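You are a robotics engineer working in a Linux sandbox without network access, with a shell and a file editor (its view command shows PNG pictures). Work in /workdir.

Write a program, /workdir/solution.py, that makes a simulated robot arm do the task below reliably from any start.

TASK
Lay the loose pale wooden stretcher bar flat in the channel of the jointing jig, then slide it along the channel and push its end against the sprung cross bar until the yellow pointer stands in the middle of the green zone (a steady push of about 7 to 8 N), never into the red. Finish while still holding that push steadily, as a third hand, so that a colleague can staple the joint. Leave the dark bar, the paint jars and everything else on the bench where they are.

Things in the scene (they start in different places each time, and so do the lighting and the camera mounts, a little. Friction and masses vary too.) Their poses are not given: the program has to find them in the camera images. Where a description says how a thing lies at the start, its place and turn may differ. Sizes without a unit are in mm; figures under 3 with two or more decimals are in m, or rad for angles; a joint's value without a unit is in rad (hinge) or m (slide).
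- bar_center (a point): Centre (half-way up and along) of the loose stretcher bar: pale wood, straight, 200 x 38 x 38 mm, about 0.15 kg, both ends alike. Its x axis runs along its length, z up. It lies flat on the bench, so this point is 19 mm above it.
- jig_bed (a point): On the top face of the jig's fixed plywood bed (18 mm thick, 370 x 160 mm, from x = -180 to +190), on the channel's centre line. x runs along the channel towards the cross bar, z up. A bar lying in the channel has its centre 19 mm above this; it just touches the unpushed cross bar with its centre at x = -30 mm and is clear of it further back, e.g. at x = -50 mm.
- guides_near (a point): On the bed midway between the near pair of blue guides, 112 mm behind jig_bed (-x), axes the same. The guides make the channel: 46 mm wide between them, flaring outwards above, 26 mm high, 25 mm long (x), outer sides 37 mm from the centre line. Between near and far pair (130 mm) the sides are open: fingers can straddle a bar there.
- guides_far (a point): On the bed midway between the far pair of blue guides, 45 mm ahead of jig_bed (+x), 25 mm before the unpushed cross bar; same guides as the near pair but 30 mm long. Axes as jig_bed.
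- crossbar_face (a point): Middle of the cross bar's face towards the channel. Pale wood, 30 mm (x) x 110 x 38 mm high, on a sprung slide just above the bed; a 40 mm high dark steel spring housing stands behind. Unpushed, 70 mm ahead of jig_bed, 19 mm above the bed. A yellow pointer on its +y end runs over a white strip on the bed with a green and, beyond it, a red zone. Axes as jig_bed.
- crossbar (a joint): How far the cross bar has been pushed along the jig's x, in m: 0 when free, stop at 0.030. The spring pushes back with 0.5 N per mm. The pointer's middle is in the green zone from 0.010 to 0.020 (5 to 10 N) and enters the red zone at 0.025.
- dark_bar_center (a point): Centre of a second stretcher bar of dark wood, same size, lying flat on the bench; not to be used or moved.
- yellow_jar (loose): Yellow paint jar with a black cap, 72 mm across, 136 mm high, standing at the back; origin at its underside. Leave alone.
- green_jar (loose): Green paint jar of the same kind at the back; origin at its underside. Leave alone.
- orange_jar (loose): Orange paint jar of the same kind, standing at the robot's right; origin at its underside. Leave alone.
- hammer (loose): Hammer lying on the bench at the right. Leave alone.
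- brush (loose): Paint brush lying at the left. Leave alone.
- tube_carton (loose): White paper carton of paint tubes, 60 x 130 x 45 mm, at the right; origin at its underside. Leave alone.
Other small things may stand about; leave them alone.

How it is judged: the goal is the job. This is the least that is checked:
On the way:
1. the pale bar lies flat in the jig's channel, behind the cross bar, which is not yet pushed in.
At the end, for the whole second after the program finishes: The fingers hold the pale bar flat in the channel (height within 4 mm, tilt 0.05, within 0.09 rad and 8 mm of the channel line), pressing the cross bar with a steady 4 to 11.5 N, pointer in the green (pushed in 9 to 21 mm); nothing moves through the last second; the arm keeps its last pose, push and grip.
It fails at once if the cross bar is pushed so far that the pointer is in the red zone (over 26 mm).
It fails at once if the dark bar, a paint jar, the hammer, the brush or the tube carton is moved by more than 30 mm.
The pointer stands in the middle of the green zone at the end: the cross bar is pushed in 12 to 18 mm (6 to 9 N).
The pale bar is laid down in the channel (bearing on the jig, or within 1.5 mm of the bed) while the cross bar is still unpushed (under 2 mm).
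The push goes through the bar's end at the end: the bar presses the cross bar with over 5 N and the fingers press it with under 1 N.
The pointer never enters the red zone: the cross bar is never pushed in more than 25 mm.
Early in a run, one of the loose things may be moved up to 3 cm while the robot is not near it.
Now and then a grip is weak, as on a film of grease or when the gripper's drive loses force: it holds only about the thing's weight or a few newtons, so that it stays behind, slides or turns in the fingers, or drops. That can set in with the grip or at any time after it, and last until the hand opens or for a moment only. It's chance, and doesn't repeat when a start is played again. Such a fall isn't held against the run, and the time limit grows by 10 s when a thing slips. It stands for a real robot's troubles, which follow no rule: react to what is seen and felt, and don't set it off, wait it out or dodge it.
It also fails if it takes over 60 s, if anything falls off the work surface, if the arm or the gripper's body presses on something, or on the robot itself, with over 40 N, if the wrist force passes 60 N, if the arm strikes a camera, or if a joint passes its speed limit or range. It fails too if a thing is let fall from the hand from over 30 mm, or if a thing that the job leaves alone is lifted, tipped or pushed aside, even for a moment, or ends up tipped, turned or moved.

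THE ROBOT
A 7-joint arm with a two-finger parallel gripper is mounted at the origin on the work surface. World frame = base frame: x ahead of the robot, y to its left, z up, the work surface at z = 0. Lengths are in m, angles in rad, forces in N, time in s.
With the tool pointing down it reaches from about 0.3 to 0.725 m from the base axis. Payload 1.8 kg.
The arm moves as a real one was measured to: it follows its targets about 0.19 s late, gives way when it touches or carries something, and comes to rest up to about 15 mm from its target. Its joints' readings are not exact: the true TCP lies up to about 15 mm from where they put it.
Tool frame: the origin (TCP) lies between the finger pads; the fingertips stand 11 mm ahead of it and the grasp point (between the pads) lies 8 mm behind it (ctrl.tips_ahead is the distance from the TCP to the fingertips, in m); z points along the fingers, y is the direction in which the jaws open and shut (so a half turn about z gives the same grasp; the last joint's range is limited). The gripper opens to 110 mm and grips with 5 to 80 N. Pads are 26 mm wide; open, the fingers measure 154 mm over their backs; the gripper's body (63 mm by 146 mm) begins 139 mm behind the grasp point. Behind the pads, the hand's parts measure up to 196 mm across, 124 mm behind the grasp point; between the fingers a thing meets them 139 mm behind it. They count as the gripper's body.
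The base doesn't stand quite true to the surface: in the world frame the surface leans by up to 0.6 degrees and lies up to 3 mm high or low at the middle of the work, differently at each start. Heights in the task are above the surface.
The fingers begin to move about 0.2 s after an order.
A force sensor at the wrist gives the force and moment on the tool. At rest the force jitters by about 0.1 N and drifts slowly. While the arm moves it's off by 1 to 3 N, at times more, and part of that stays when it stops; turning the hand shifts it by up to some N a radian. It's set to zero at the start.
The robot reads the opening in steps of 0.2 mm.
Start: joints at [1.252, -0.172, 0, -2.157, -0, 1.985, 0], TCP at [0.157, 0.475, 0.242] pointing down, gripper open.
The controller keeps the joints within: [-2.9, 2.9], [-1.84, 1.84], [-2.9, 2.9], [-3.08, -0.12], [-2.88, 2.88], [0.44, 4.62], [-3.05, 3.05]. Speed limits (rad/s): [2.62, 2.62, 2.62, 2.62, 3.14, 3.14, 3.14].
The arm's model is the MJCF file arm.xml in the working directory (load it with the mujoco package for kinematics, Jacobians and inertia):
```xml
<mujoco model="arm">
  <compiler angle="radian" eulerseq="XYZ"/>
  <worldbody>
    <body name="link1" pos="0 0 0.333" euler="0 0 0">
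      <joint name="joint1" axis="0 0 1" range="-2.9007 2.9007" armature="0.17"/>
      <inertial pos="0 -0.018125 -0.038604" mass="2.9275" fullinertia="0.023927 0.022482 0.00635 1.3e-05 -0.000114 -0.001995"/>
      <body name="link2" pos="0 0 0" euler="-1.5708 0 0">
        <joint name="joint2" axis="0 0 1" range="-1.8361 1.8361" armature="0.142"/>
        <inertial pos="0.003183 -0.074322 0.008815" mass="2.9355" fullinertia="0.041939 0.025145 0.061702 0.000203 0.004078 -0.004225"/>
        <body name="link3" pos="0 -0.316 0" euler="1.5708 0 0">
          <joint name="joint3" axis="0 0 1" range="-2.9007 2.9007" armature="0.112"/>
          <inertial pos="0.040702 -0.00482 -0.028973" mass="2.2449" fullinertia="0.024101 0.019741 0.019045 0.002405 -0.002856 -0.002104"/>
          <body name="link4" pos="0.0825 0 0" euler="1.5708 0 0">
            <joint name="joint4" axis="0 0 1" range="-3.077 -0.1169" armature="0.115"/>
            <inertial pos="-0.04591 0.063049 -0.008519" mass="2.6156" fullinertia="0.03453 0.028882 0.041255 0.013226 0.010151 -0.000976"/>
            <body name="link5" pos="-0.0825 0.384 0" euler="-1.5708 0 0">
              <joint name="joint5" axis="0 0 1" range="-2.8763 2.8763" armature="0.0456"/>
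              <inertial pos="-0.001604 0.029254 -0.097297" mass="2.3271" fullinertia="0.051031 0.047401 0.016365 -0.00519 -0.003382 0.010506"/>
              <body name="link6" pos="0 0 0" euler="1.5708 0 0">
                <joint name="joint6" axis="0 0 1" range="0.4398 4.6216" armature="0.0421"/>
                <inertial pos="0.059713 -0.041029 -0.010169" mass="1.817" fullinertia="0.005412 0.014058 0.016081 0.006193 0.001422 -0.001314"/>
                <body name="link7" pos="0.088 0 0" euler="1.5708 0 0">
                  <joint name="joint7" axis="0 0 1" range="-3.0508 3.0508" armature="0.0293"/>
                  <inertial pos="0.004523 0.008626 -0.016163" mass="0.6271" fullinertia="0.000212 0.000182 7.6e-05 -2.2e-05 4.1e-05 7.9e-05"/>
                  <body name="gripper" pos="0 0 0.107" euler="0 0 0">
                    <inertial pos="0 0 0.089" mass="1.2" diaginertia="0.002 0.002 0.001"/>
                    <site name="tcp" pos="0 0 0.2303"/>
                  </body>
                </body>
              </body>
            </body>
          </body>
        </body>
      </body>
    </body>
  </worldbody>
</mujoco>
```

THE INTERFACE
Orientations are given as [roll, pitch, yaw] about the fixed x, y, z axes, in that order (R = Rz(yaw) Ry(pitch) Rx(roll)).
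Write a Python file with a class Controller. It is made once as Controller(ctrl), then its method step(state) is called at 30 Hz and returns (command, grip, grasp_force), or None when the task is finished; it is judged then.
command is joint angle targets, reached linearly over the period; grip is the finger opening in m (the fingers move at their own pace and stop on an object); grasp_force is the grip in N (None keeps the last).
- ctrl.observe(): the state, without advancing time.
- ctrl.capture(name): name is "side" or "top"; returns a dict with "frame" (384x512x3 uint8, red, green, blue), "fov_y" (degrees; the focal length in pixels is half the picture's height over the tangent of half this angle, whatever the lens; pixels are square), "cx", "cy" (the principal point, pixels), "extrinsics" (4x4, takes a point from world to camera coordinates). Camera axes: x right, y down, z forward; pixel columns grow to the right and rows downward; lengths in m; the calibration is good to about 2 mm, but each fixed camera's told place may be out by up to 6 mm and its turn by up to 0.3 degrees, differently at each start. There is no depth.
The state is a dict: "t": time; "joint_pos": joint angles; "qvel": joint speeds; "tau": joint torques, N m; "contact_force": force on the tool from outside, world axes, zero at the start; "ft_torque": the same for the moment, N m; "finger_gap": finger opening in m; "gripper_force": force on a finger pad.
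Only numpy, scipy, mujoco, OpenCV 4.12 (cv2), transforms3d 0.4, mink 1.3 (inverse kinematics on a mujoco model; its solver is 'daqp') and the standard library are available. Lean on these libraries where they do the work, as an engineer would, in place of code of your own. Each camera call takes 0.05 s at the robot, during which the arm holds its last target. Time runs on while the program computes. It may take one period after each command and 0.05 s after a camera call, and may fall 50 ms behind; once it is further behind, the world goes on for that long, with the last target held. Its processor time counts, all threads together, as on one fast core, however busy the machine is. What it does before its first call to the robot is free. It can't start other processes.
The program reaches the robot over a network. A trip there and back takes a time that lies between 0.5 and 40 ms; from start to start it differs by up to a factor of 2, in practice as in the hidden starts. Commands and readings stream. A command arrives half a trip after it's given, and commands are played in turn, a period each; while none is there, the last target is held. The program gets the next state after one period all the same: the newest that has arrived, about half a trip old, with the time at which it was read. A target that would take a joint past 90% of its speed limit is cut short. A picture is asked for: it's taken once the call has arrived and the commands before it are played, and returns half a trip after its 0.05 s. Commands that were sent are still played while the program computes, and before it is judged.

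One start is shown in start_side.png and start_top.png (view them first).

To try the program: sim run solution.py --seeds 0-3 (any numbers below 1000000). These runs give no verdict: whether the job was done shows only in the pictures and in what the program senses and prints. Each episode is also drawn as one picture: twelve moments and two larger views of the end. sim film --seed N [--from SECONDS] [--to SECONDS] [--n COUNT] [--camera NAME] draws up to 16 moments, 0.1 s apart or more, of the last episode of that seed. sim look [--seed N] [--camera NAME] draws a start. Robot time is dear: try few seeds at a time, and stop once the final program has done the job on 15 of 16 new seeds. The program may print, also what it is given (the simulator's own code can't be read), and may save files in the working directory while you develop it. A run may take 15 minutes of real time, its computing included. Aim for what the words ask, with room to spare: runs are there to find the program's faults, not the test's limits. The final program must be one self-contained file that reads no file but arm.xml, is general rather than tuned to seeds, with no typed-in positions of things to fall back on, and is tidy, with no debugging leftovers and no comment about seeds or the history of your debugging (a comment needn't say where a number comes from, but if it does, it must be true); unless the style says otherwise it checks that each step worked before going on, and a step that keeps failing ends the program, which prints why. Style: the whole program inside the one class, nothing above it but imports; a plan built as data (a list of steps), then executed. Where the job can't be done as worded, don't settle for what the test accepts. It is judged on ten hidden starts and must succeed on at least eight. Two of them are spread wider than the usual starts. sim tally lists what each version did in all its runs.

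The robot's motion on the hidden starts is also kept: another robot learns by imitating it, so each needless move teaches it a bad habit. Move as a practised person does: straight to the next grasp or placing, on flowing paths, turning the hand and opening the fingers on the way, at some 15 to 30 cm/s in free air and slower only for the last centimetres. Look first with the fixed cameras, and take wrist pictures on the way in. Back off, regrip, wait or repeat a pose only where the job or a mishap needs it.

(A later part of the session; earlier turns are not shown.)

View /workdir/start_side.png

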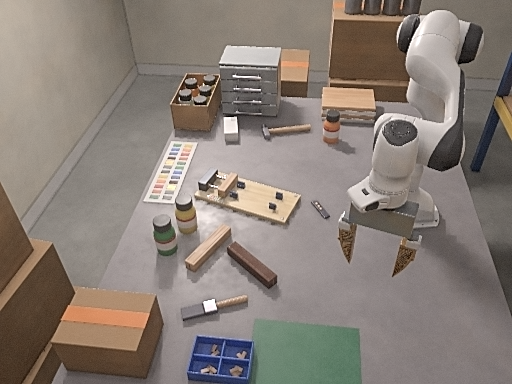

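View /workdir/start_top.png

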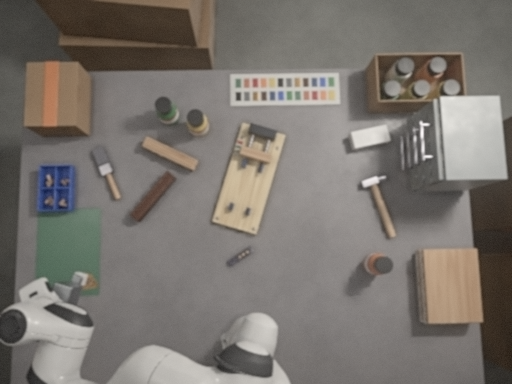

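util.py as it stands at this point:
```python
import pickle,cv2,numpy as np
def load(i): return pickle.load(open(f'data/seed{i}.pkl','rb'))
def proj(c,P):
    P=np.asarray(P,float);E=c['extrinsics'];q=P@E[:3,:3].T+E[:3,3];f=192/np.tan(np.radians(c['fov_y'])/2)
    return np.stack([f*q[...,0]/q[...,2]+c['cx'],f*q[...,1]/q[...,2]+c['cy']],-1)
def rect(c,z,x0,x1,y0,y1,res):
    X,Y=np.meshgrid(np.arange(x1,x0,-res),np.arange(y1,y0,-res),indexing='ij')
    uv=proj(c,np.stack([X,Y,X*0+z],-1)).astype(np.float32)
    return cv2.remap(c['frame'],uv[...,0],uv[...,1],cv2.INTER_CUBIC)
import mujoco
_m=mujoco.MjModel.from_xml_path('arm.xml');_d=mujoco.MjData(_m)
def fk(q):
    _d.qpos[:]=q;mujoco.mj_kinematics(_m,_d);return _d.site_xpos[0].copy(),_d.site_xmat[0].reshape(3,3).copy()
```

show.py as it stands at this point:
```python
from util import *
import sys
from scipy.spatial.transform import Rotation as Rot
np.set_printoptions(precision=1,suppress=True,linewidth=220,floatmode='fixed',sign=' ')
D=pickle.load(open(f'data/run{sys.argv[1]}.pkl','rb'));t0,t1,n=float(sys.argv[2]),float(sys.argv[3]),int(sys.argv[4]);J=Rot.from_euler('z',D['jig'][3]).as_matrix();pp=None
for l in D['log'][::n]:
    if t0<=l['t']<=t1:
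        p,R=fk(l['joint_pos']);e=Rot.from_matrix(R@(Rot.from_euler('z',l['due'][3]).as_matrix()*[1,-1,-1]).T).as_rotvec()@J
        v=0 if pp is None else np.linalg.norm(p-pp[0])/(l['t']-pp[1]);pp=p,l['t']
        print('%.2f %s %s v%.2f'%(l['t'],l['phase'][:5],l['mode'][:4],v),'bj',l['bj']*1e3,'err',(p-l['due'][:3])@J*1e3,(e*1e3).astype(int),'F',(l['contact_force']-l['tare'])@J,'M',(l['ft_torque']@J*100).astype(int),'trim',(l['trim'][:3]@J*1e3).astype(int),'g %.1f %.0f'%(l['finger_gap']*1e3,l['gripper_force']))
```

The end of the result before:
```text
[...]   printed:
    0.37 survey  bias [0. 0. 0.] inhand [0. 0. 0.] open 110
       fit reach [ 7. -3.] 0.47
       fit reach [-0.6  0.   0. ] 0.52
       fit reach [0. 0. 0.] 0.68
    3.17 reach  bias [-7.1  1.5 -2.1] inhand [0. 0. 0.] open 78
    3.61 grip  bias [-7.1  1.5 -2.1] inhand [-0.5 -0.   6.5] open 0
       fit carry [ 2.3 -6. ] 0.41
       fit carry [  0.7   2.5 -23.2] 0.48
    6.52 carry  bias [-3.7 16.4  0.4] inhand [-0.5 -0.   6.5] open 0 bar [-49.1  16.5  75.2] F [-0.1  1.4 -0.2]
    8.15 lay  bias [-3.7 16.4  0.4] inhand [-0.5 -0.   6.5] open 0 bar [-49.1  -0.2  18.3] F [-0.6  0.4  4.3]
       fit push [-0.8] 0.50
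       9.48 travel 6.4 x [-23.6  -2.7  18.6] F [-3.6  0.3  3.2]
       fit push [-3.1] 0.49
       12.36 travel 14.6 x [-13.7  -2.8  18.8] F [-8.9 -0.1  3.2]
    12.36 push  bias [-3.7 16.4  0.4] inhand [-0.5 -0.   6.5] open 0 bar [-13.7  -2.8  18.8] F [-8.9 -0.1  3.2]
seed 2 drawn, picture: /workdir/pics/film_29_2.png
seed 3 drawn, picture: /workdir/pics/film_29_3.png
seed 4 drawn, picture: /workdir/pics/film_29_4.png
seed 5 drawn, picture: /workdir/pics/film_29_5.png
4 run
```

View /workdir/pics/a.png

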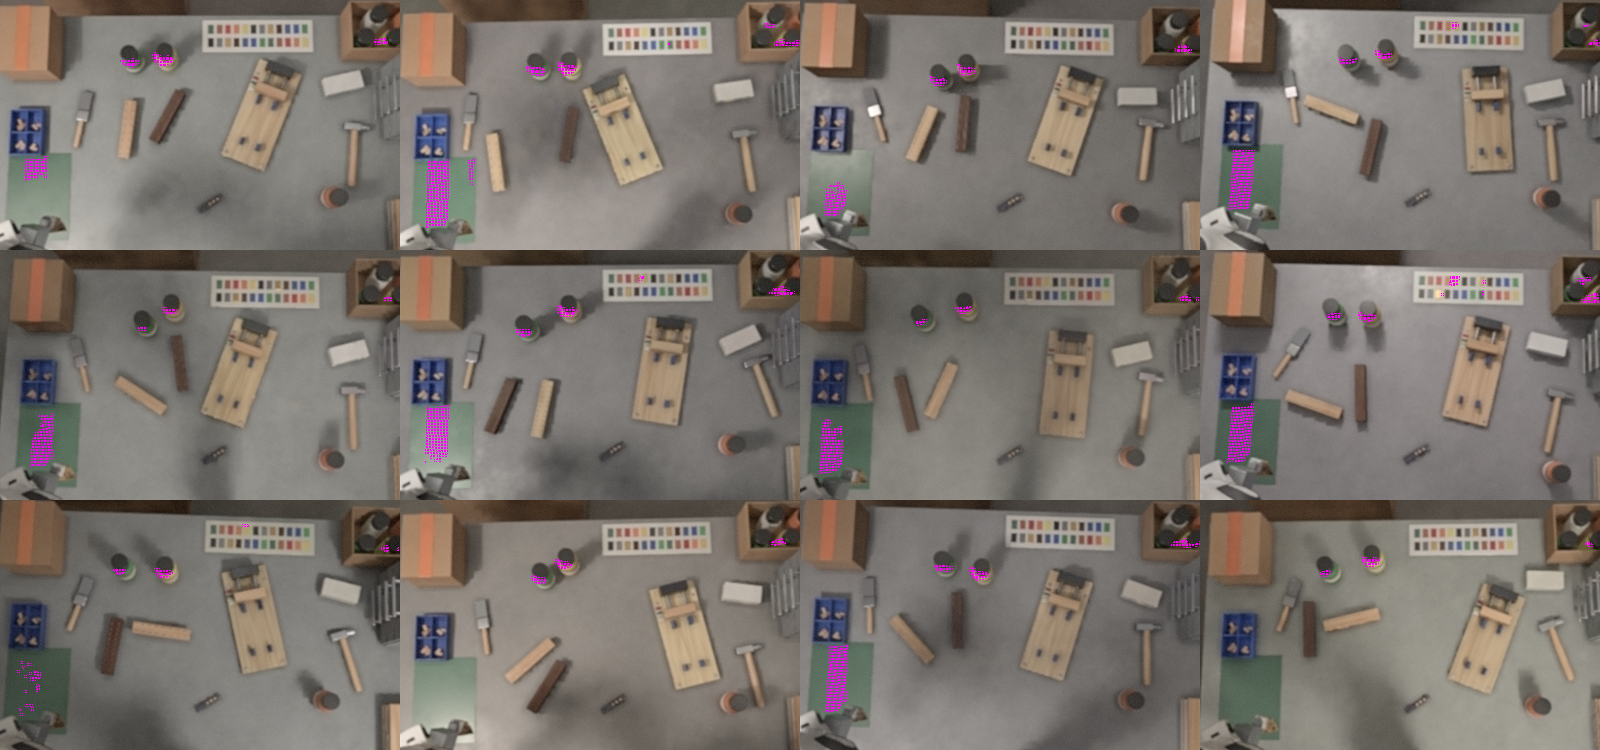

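```bash
cd /workdir; python - <<'E'
from util import *
rows=[]
for i in (3,2):
    D=pickle.load(open(f'data/run{i}.pkl','rb'));P=[p for p in D['pics'] if p['name']=='side'];b=P[1]['bar'];u,v=proj(P[0],b[:3]).astype(int)
    rows.append(np.hstack([cv2.resize(p['frame'][v-60:v+40,u-50:u+50],None,fx=6,fy=6,interpolation=2) for p in P[:3]]))
cv2.imwrite('pics/a.png',np.vstack(rows)[:,:,::-1])
E
python show.py 3 2.3 5.2 3; python show.py 3 12.2 19 5;python show.py 4 8.6 13 5
```

View /workdir/pics/a.png

```text
2.35 reach free v0.00 bj [  27.8  563.9   99.5] err [-5.5  0.2  3.1] [ 0 -1  0] F [ 1.4  0.0 -0.7] M [-11 -14   0] trim [-3  2  0] g 78.0 0
2.45 reach free v0.16 bj [  41.6  558.5   94.3] err [-5.7  0.4  2.8] [ 0  0  1] F [ 0.9 -0.9 -0.2] M [-11 -17   0] trim [-3  2  0] g 78.0 0
2.55 reach free v0.09 bj [  41.4  555.4   88.7] err [-5.4  0.7  2.3] [ 0  0  1] F [ 0.4 -0.7  0.2] M [-10 -12  -1] trim [-2  2  0] g 78.0 0
2.73 reach free v0.06 bj [  43.9  555.3   77.7] err [-4.4  1.2 -4.1] [-1  1  0] F [ 0.4 -0.1 -0.5] M [-5 -3  0] trim [-1  2  1] g 78.0 0
2.83 reach free v0.05 bj [  44.5  555.4   72.3] err [-3.9  1.4 -3.3] [-2  2  0] F [-0.2  0.2 -0.0] M [ 1  3  0] trim [ 0  2  2] g 78.0 0
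2.93 reach free v0.05 bj [  48.3  554.6   68.5] err [-3.0  1.4 -0.9] [-1  1  0] F [-0.7  0.0 -0.3] M [-3 23 -1] trim [ 0  2  2] g 78.0 0
3.03 reach free v0.11 bj [  59.0  551.8   67.1] err [-1.7  1.5  1.9] [ 0 -1  0] F [ 0.7 -0.3 -0.3] M [-1  1 -1] trim [ 0  2  2] g 78.0 0
3.13 reach free v0.11 bj [  69.6  548.1   67.0] err [-1.9  1.0  3.8] [ 0 -1  0] F [ 2.1 -0.6  0.8] M [-11 -17  -1] trim [-1  2  2] g 78.0 0
3.23 reach free v0.05 bj [  74.3  546.2   65.0] err [-1.9  0.6  4.4] [ 0 -1  0] F [ 1.8 -1.0  1.4] M [-12  -8   0] trim [-1  2  1] g 78.0 0
3.33 reach free v0.07 bj [  74.8  546.1   58.1] err [-1.7  0.6  3.8] [ 0  0  0] F [ 1.2 -0.6  1.2] M [-3  0  0] trim [-1  2  1] g 78.0 0
3.43 reach free v0.11 bj [  75.0  546.1   47.4] err [-1.5  0.6  2.7] [-1  0  0] F [ 0.4  0.1  1.0] M [-3 -1  0] trim [ 0  2  1] g 78.0 0
3.53 reach free v0.12 bj [  75.1  546.2   35.5] err [-1.5  0.7  1.7] [-1  0  0] F [ 0.8  0.3  0.4] M [-2  0  0] trim [ 0  2  1] g 78.0 0
3.63 reach free v0.11 bj [  75.2  546.2   24.1] err [-1.3  0.7  1.3] [-1  1  0] F [ 1.2 -0.4 -0.1] M [-4 -1  0] trim [ 0  1  1] g 78.0 0
3.73 reach free v0.09 bj [  75.5  546.3   14.6] err [-1.1  0.8  1.6] [-1  1  0] F [ 1.1 -0.1  0.1] M [-3  0 -1] trim [ 0  1  2] g 78.0 0
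3.83 reach free v0.06 bj [  75.9  546.5    8.9] err [-0.6  1.0  2.3] [-1  0  0] F [ 1.3  0.1 -0.2] M [-4 -1  0] trim [ 0  1  2] g 78.0 0
3.93 grip free v0.02 bj [  76.3  546.7    7.0] err [-0.3  1.1  2.8] [ 0  0  0] F [ 0.1  0.0  1.7] M [-3 -4  0] trim [ 0  1  1] g 78.0 0
4.03 grip free v0.00 bj [  76.3  546.5    7.0] err [-0.2  1.0  3.0] [ 0  0  0] F [-0.1 -0.1  1.3] M [-5  0  0] trim [ 0  0  1] g 78.0 0
4.13 grip free v0.00 bj [  76.5  546.2    7.0] err [-0.1  0.7  3.0] [ 0  0  0] F [-0.1 -0.1  1.2] M [-5  0  1] trim [ 0  0  0] g 77.4 0
4.23 grip free v0.00 bj [  76.6  545.8    7.0] err [ 0.1  0.3  3.0] [ 0  0 -1] F [-0.1 -0.0  1.4] M [-6  0  0] trim [ 0  0  0] g 48.9 0
4.33 carry free v0.00 bj [  76.9  545.4    1.0] err [ 0.4  0.0  3.1] [ 0  0 -2] F [-0.6  0.2  2.2] M [ 7  3 -1] trim [ 0  0 -1] g 36.2 50
4.43 carry free v0.00 bj [  76.9  545.4    1.0] err [ 0.4  0.0  3.1] [ 0  0 -2] F [-0.5  0.1  3.2] M [ 0  5  0] trim [ 0  0 -2] g 36.2 50
4.53 carry free v0.00 bj [  77.1  545.3    1.4] err [ 0.6  0.0  3.1] [ 0 -1 -2] F [-0.4 -0.3  0.3] M [-13  -2   0] trim [ 0  0 -3] g 37.0 15
4.63 carry free v0.03 bj [  77.4  545.3    4.6] err [ 0.9  0.0  1.6] [ 0 -2 -2] F [-0.2  0.3 -1.0] M [-7 -8  1] trim [ 0  0 -3] g 37.0 14
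4.73 carry free v0.10 bj [  77.4  545.3   14.5] err [ 0.9 -0.0 -0.8] [ 0 -2 -2] F [ 0.3  0.1 -1.6] M [-7 -4  0] trim [ 0  0 -3] g 36.6 14
4.83 reach free v0.17 bj [  77.5  545.4   31.9] err [ 1.1  0.0 -2.8] [ 0 -2 -2] F [ 2.8 -0.8  0.6] M [ -81 -102    5] trim [ 0  0 -3] g 26.4 1
4.93 reach free v0.22 bj [  78.7  545.3   53.8] err [ 2.2 -0.0 -2.8] [ 1 -4 -3] F [ 0.3  0.5  1.1] M [ 0 -1  0] trim [ 0  0 -4] g 3.3 0
5.03 reach free v0.19 bj [  77.8  543.1   72.9] err [ 1.7 -0.4 -2.9] [ 1 -3 -1] F [ 0.5  0.3  2.4] M [ 1 -1  0] trim [ 0  0 -4] g 0.4 0
5.13 reach free v0.12 bj [  76.3  539.1   83.9] err [ 1.1 -0.8 -3.7] [ 0 -1  0] F [ 0.5 -0.2  3.0] M [-7  0  0] trim [ 0  1 -5] g 17.5 0
12.27 lay free v0.00 bj [-49.9  -0.6  20.3] err [ 0.1 -0.6  1.5] [ 0  0  3] F [ 0.0  0.0  0.4] M [-4 -2  0] trim [ 0  0  1] g 35.4 50
12.43 lay free v0.01 bj [-49.6  -0.9  18.1] err [ 0.2 -0.3 -0.0] [ 0 -1  2] F [-1.9  1.0  6.7] M [ 51  55   6] trim [ 0  0  1] g 35.4 50
12.60 push bear v0.00 bj [-49.4  -1.0  18.5] err [ 0.4 -0.3  0.3] [ 0 -1  2] F [ 0.1  0.3  1.3] M [  6 -13   0] trim [-1  0  1] g 35.4 50
12.77 push bear v0.00 bj [-49.5  -0.9  18.3] err [-0.3 -0.3  0.1] [ 0 -1  1] F [-0.4  0.3  2.2] M [ 9 -1  3] trim [-1  0  0] g 35.4 50
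12.93 push bear v0.00 bj [-48.9  -0.6  18.2] err [-2.9 -0.0  0.1] [ 1  2 -6] F [-1.1  0.7  2.8] M [ 16  20   6] trim [ 0  0  0] g 35.4 50
13.10 push bear v0.02 bj [-45.5  -0.3  18.3] err [-4.0  0.3  0.1] [ 2  5 -9] F [-1.1  0.3  2.5] M [ 11  12   4] trim [ 0  0  0] g 35.4 50
13.27 push bear v0.03 bj [-39.7  -0.4  18.4] err [-2.9  0.2  0.2] [ 1  2 -7] F [-1.4 -0.2  2.4] M [  5  13   3] trim [ 1  0  0] g 35.4 50
13.43 push bear v0.04 bj [-33.5  -0.6  18.5] err [-1.4 -0.0  0.4] [ 0  0 -4] F [-0.8 -0.2  3.0] M [  0  15   2] trim [ 2  0  0] g 35.4 50
13.60 push bear v0.03 bj [-28.6  -0.6  18.6] err [-1.2 -0.0  0.5] [ 0  0 -2] F [-2.1 -0.4  2.6] M [-7 54  2] trim [ 2  0  0] g 35.4 50
13.77 push bear v0.03 bj [-24.4  -0.9  18.7] err [-1.7 -0.3  0.6] [ 0  1  0] F [-4.6 -0.6  3.6] M [ -6 122   7] trim [ 2  0  0] g 35.4 50
14.01 push bear v0.02 bj [-18.8  -1.2  18.9] err [-0.5 -0.6  0.8] [ 0  1  2] F [-7.2 -0.1  3.3] M [ -3 216  15] trim [ 2  0  0] g 35.4 50
14.18 push bear v0.02 bj [-15.4  -1.5  19.0] err [ 0.2 -0.9  0.9] [ 0 -1  4] F [-8.0 -0.2  3.3] M [ -4 262  18] trim [ 2  0  0] g 35.4 50
14.34 push bear v0.00 bj [-15.4  -1.5  19.1] err [ 0.6 -0.9  0.9] [ 0 -1  4] F [-7.5 -0.2  2.6] M [-10 238  16] trim [ 2  0  0] g 35.4 50
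14.51 push bear v0.00 bj [-15.4  -1.5  19.1] err [ 1.3 -0.9  0.9] [ 0 -1  4] F [-7.6 -0.2  2.6] M [-10 238  15] trim [ 1  0  0] g 35.4 50
14.68 push bear v0.00 bj [-15.4  -1.5  19.1] err [ 1.4 -0.9  0.9] [ 0 -1  4] F [-7.7 -0.3  2.6] M [ -9 239  16] trim [ 0  0  0] g 35.4 50
14.84 push bear v0.00 bj [-15.4  -1.5  19.1] err [ 1.4 -0.9  0.9] [ 0 -1  4] F [-7.7 -0.3  2.5] M [-10 238  15] trim [ 0  0  0] g 35.4 50
15.01 push bear v0.00 bj [-15.4  -1.5  19.0] err [ 1.4 -0.9  0.9] [ 0 -1  4] F [-7.7 -0.3  2.5] M [-10 238  15] trim [ 0  0  0] g 35.4 50
15.18 push bear v0.00 bj [-15.4  -1.5  19.0] err [ 1.4 -0.9  0.9] [ 0 -1  4] F [-7.6 -0.3  2.6] M [ -9 238  15] trim [-1  0  0] g 35.4 50
15.34 push bear v0.00 bj [-15.4  -1.5  19.1] err [ 1.4 -0.9  0.9] [ 0 -1  4] F [-7.6 -0.1  2.7] M [ -9 238  18] trim [-1  0  0] g 35.4 50
15.51 push bear v0.00 bj [-15.4  -1.5  19.1] err [ 1.4 -0.9  0.9] [ 0 -1  3] F [-7.5  0.1  2.6] M [   1  239   19] trim [-2  0  0] g 35.4 50
15.68 push bear v0.00 bj [-15.4  -1.5  19.1] err [ 1.4 -0.9  0.9] [ 0 -1  2] F [-7.5  0.3  2.8] M [   7  240   23] trim [-3  0  0] g 35.4 50
15.84 push bear v0.00 bj [-15.4  -1.5  19.0] err [ 1.4 -0.9  0.9] [ 0 -1  2] F [-7.4  0.4  2.9] M [  15  235   26] trim [-4  0  0] g 35.4 50
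16.01 push bear v0.00 bj [-15.4  -1.5  19.0] err [ 1.4 -0.9  0.9] [ 0 -1  1] F [-7.2  0.5  3.1] M [  14  233   26] trim [-4  0  0] g 35.4 50
16.18 push bear v0.00 bj [-15.4  -1.5  19.0] err [ 1.4 -0.9  0.9] [ 0 -1  1] F [-7.2  0.5  3.3] M [  18  231   28] trim [-5  0  0] g 35.4 50
16.34 push bear v0.00 bj [-15.5  -1.5  19.0] err [ 1.4 -0.8  0.9] [ 0 -1  1] F [-7.2  0.5  3.5] M [  20  227   29] trim [-6  0  0] g 35.4 50
16.51 push bear v0.00 bj [-15.5  -1.5  19.0] err [ 1.4 -0.8  0.9] [ 0 -1  0] F [-7.1  0.5  3.6] M [  19  225   29] trim [-6  0  0] g 35.4 50
16.68 push bear v0.00 bj [-15.5  -1.4  19.0] err [ 1.4 -0.8  0.9] [ 0 -1  0] F [-7.1  0.5  3.8] M [  20  222   29] trim [-7  0  0] g 35.4 50
16.84 push bear v0.00 bj [-15.5  -1.4  19.0] err [ 1.3 -0.8  0.9] [ 0 -1  0] F [-6.9  0.5  3.9] M [  17  218   30] trim [-8  0  0] g 35.4 50
17.01 push bear v0.00 bj [-15.5  -1.4  19.0] err [ 1.3 -0.8  0.9] [ 0 -1  0] F [-6.9  0.4  4.2] M [  17  217   30] trim [-8  0  0] g 35.4 50
17.18 push bear v0.00 bj [-15.5  -1.4  19.0] err [ 1.3 -0.8  0.8] [ 0 -1  0] F [-6.8  0.6  4.3] M [  19  213   29] trim [-9  0  0] g 35.4 50
17.34 push bear v0.00 bj [-15.5  -1.4  19.0] err [ 1.3 -0.8  0.8] [ 0 -1  0] F [-6.5  0.6  4.2] M [  21  205   29] trim [-10   0   0] g 35.4 50
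17.51 push bear v0.00 bj [-15.6  -1.4  19.0] err [ 1.2 -0.8  0.8] [ 0 -1  0] F [-6.2  0.6  4.0] M [  24  193   28] trim [-10   0   0] g 35.4 50
17.68 push bear v0.00 bj [-15.6  -1.4  19.0] err [ 1.2 -0.8  0.8] [ 0 -1  0] F [-5.9  0.6  4.0] M [  25  183   27] trim [-11   0   0] g 35.4 50
17.84 push bear v0.00 bj [-15.7  -1.3  19.0] err [ 1.1 -0.7  0.8] [ 0 -1  0] F [-5.7  0.8  3.8] M [  25  177   23] trim [-11   0   0] g 35.4 50
18.01 push stil v0.00 bj [-15.9  -1.2  18.9] err [ 0.9 -0.6  0.8] [ 0  0 -1] F [-5.6  0.6  3.8] M [  18  172   20] trim [-12   0   0] g 35.4 50
18.18 push stil v0.00 bj [-16.0  -1.2  18.9] err [ 0.8 -0.6  0.8] [ 0  0 -1] F [-5.4  0.4  3.7] M [  15  172   20] trim [-12   0   0] g 35.4 50
8.70 lay free v0.00 bj [-49.3   7.9  21.5] err [ 0.3  0.1  0.0] [ 0  0  0] F [ 0.6 -1.0  2.0] M [-20 -26   0] trim [-1  3  1] g 36.0 50
8.87 push bear v0.00 bj [-48.6   8.2  21.5] err [ 1.0  0.4  0.1] [ 1 -2  0] F [-0.2 -0.6  1.2] M [ -7 -11  -1] trim [-1  2  1] g 36.0 50
9.03 push bear v0.00 bj [-48.6   8.2  21.5] err [ 0.8  0.4  0.1] [ 1 -2  0] F [-0.2 -0.7  1.6] M [-11  -9  -2] trim [-2  2  0] g 36.0 50
9.20 push bear v0.00 bj [-48.6   8.2  21.4] err [-1.2  0.4  0.0] [ 0  0  0] F [-1.3 -0.8  3.1] M [-15   8  -2] trim [-2  2  0] g 36.0 50
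9.37 push bear v0.01 bj [-46.2   8.8  21.5] err [-3.1  0.9  0.0] [ 0  3  0] F [-1.1 -0.5  2.7] M [-4 -2 -1] trim [-1  2  0] g 36.0 50
9.53 push bear v0.02 bj [-42.5   9.6  21.5] err [-4.0  1.8  0.0] [ 0  5  1] F [-1.7 -2.2  3.4] M [-68  16  13] trim [ 0  2  0] g 36.0 50
9.70 push bear v0.02 bj [-38.4   9.6  21.5] err [-4.6  1.8  0.1] [ 0  6  3] F [-1.7 -2.2  3.1] M [-61  13  11] trim [ 1  1  0] g 36.0 50
9.87 push bear v0.04 bj [-32.5   9.4  21.5] err [-3.4  1.5  0.1] [ 0  3  3] F [-1.6 -1.9  2.8] M [-47  15  11] trim [ 2  0  0] g 36.0 50
10.03 push bear v0.03 bj [-27.0   9.1  21.6] err [-2.6  1.3  0.2] [ 0  2  2] F [-3.4 -1.6  2.8] M [-39  67  11] trim [ 3  0  0] g 36.0 50
10.28 push bear v0.03 bj [-19.7   8.9  21.7] err [ 0.0  1.0  0.3] [ 0  2  1] F [-6.7 -0.9  4.2] M [-24 193  17] trim [ 3  0  0] g 36.0 50
10.45 push bear v0.01 bj [-17.5   8.8  21.8] err [-1.4  1.0  0.4] [ 0  2  0] F [-7.6 -1.0  2.6] M [-25 212  19] trim [ 3  0  0] g 36.0 50
10.62 push bear v0.01 bj [-15.8   8.8  21.8] err [-1.3  0.9  0.4] [ 0  1  0] F [-8.4 -0.9  2.4] M [-26 241  20] trim [ 4  0  0] g 36.0 50
10.78 push bear v0.00 bj [-15.3   8.7  21.8] err [-1.6  0.9  0.4] [ 0  0  0] F [-8.4 -0.8  3.2] M [-21 245  19] trim [ 4  0  0] g 36.0 50
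10.95 push bear v0.00 bj [-15.3   8.7  21.8] err [-1.8  0.9  0.4] [ 0  0  0] F [-8.5 -0.7  3.2] M [-22 245  17] trim [ 5  0  0] g 36.0 50
11.12 push bear v0.00 bj [-15.3   8.7  21.8] err [-1.8  0.9  0.4] [ 0  0  0] F [-8.5 -0.7  3.2] M [-20 246  18] trim [ 6  0  0] g 36.0 50
11.28 push bear v0.00 bj [-15.3   8.7  21.8] err [-1.8  0.9  0.4] [ 0  0  0] F [-8.5 -0.7  3.1] M [-19 245  19] trim [ 7  0  0] g 36.0 50
11.45 push bear v0.00 bj [-15.3   8.7  21.8] err [-1.8  0.9  0.4] [ 0  0  0] F [-8.5 -0.5  3.1] M [-16 247  20] trim [ 8  0  0] g 36.0 50
11.62 push bear v0.00 bj [-15.3   8.7  21.8] err [-1.8  0.9  0.4] [ 0  0  0] F [-8.7 -0.6  2.9] M [-16 252  19] trim [ 9  0  0] g 36.0 50
11.78 push bear v0.00 bj [-15.2   8.7  21.8] err [-1.8  0.9  0.4] [ 0  0  0] F [-8.7 -0.5  2.4] M [-14 252  21] trim [ 10   0   0] g 36.0 50
11.95 push bear v0.00 bj [-15.1   8.7  21.9] err [-1.7  0.9  0.5] [ 0  0  0] F [-8.2 -0.3  1.3] M [ -7 236  20] trim [ 11   0   0] g 36.0 50
12.12 push bear v0.00 bj [-14.9   8.7  21.9] err [-1.5  0.9  0.5] [ 0  0  0] F [-8.3 -0.3  1.4] M [ -8 244  22] trim [ 11   0   0] g 36.0 50
12.28 push bear v0.00 bj [-14.5   8.7  21.9] err [-1.0  0.9  0.5] [ 0  0  0] F [-8.9 -0.4  2.2] M [-13 262  21] trim [12  0 -1] g 36.0 50
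12.45 push stil v0.00 bj [-14.0   8.7  21.9] err [-0.6  0.9  0.5] [ 0  0  0] F [-9.2 -0.4  2.5] M [-17 275  22] trim [12  0 -1] g 36.0 50
```

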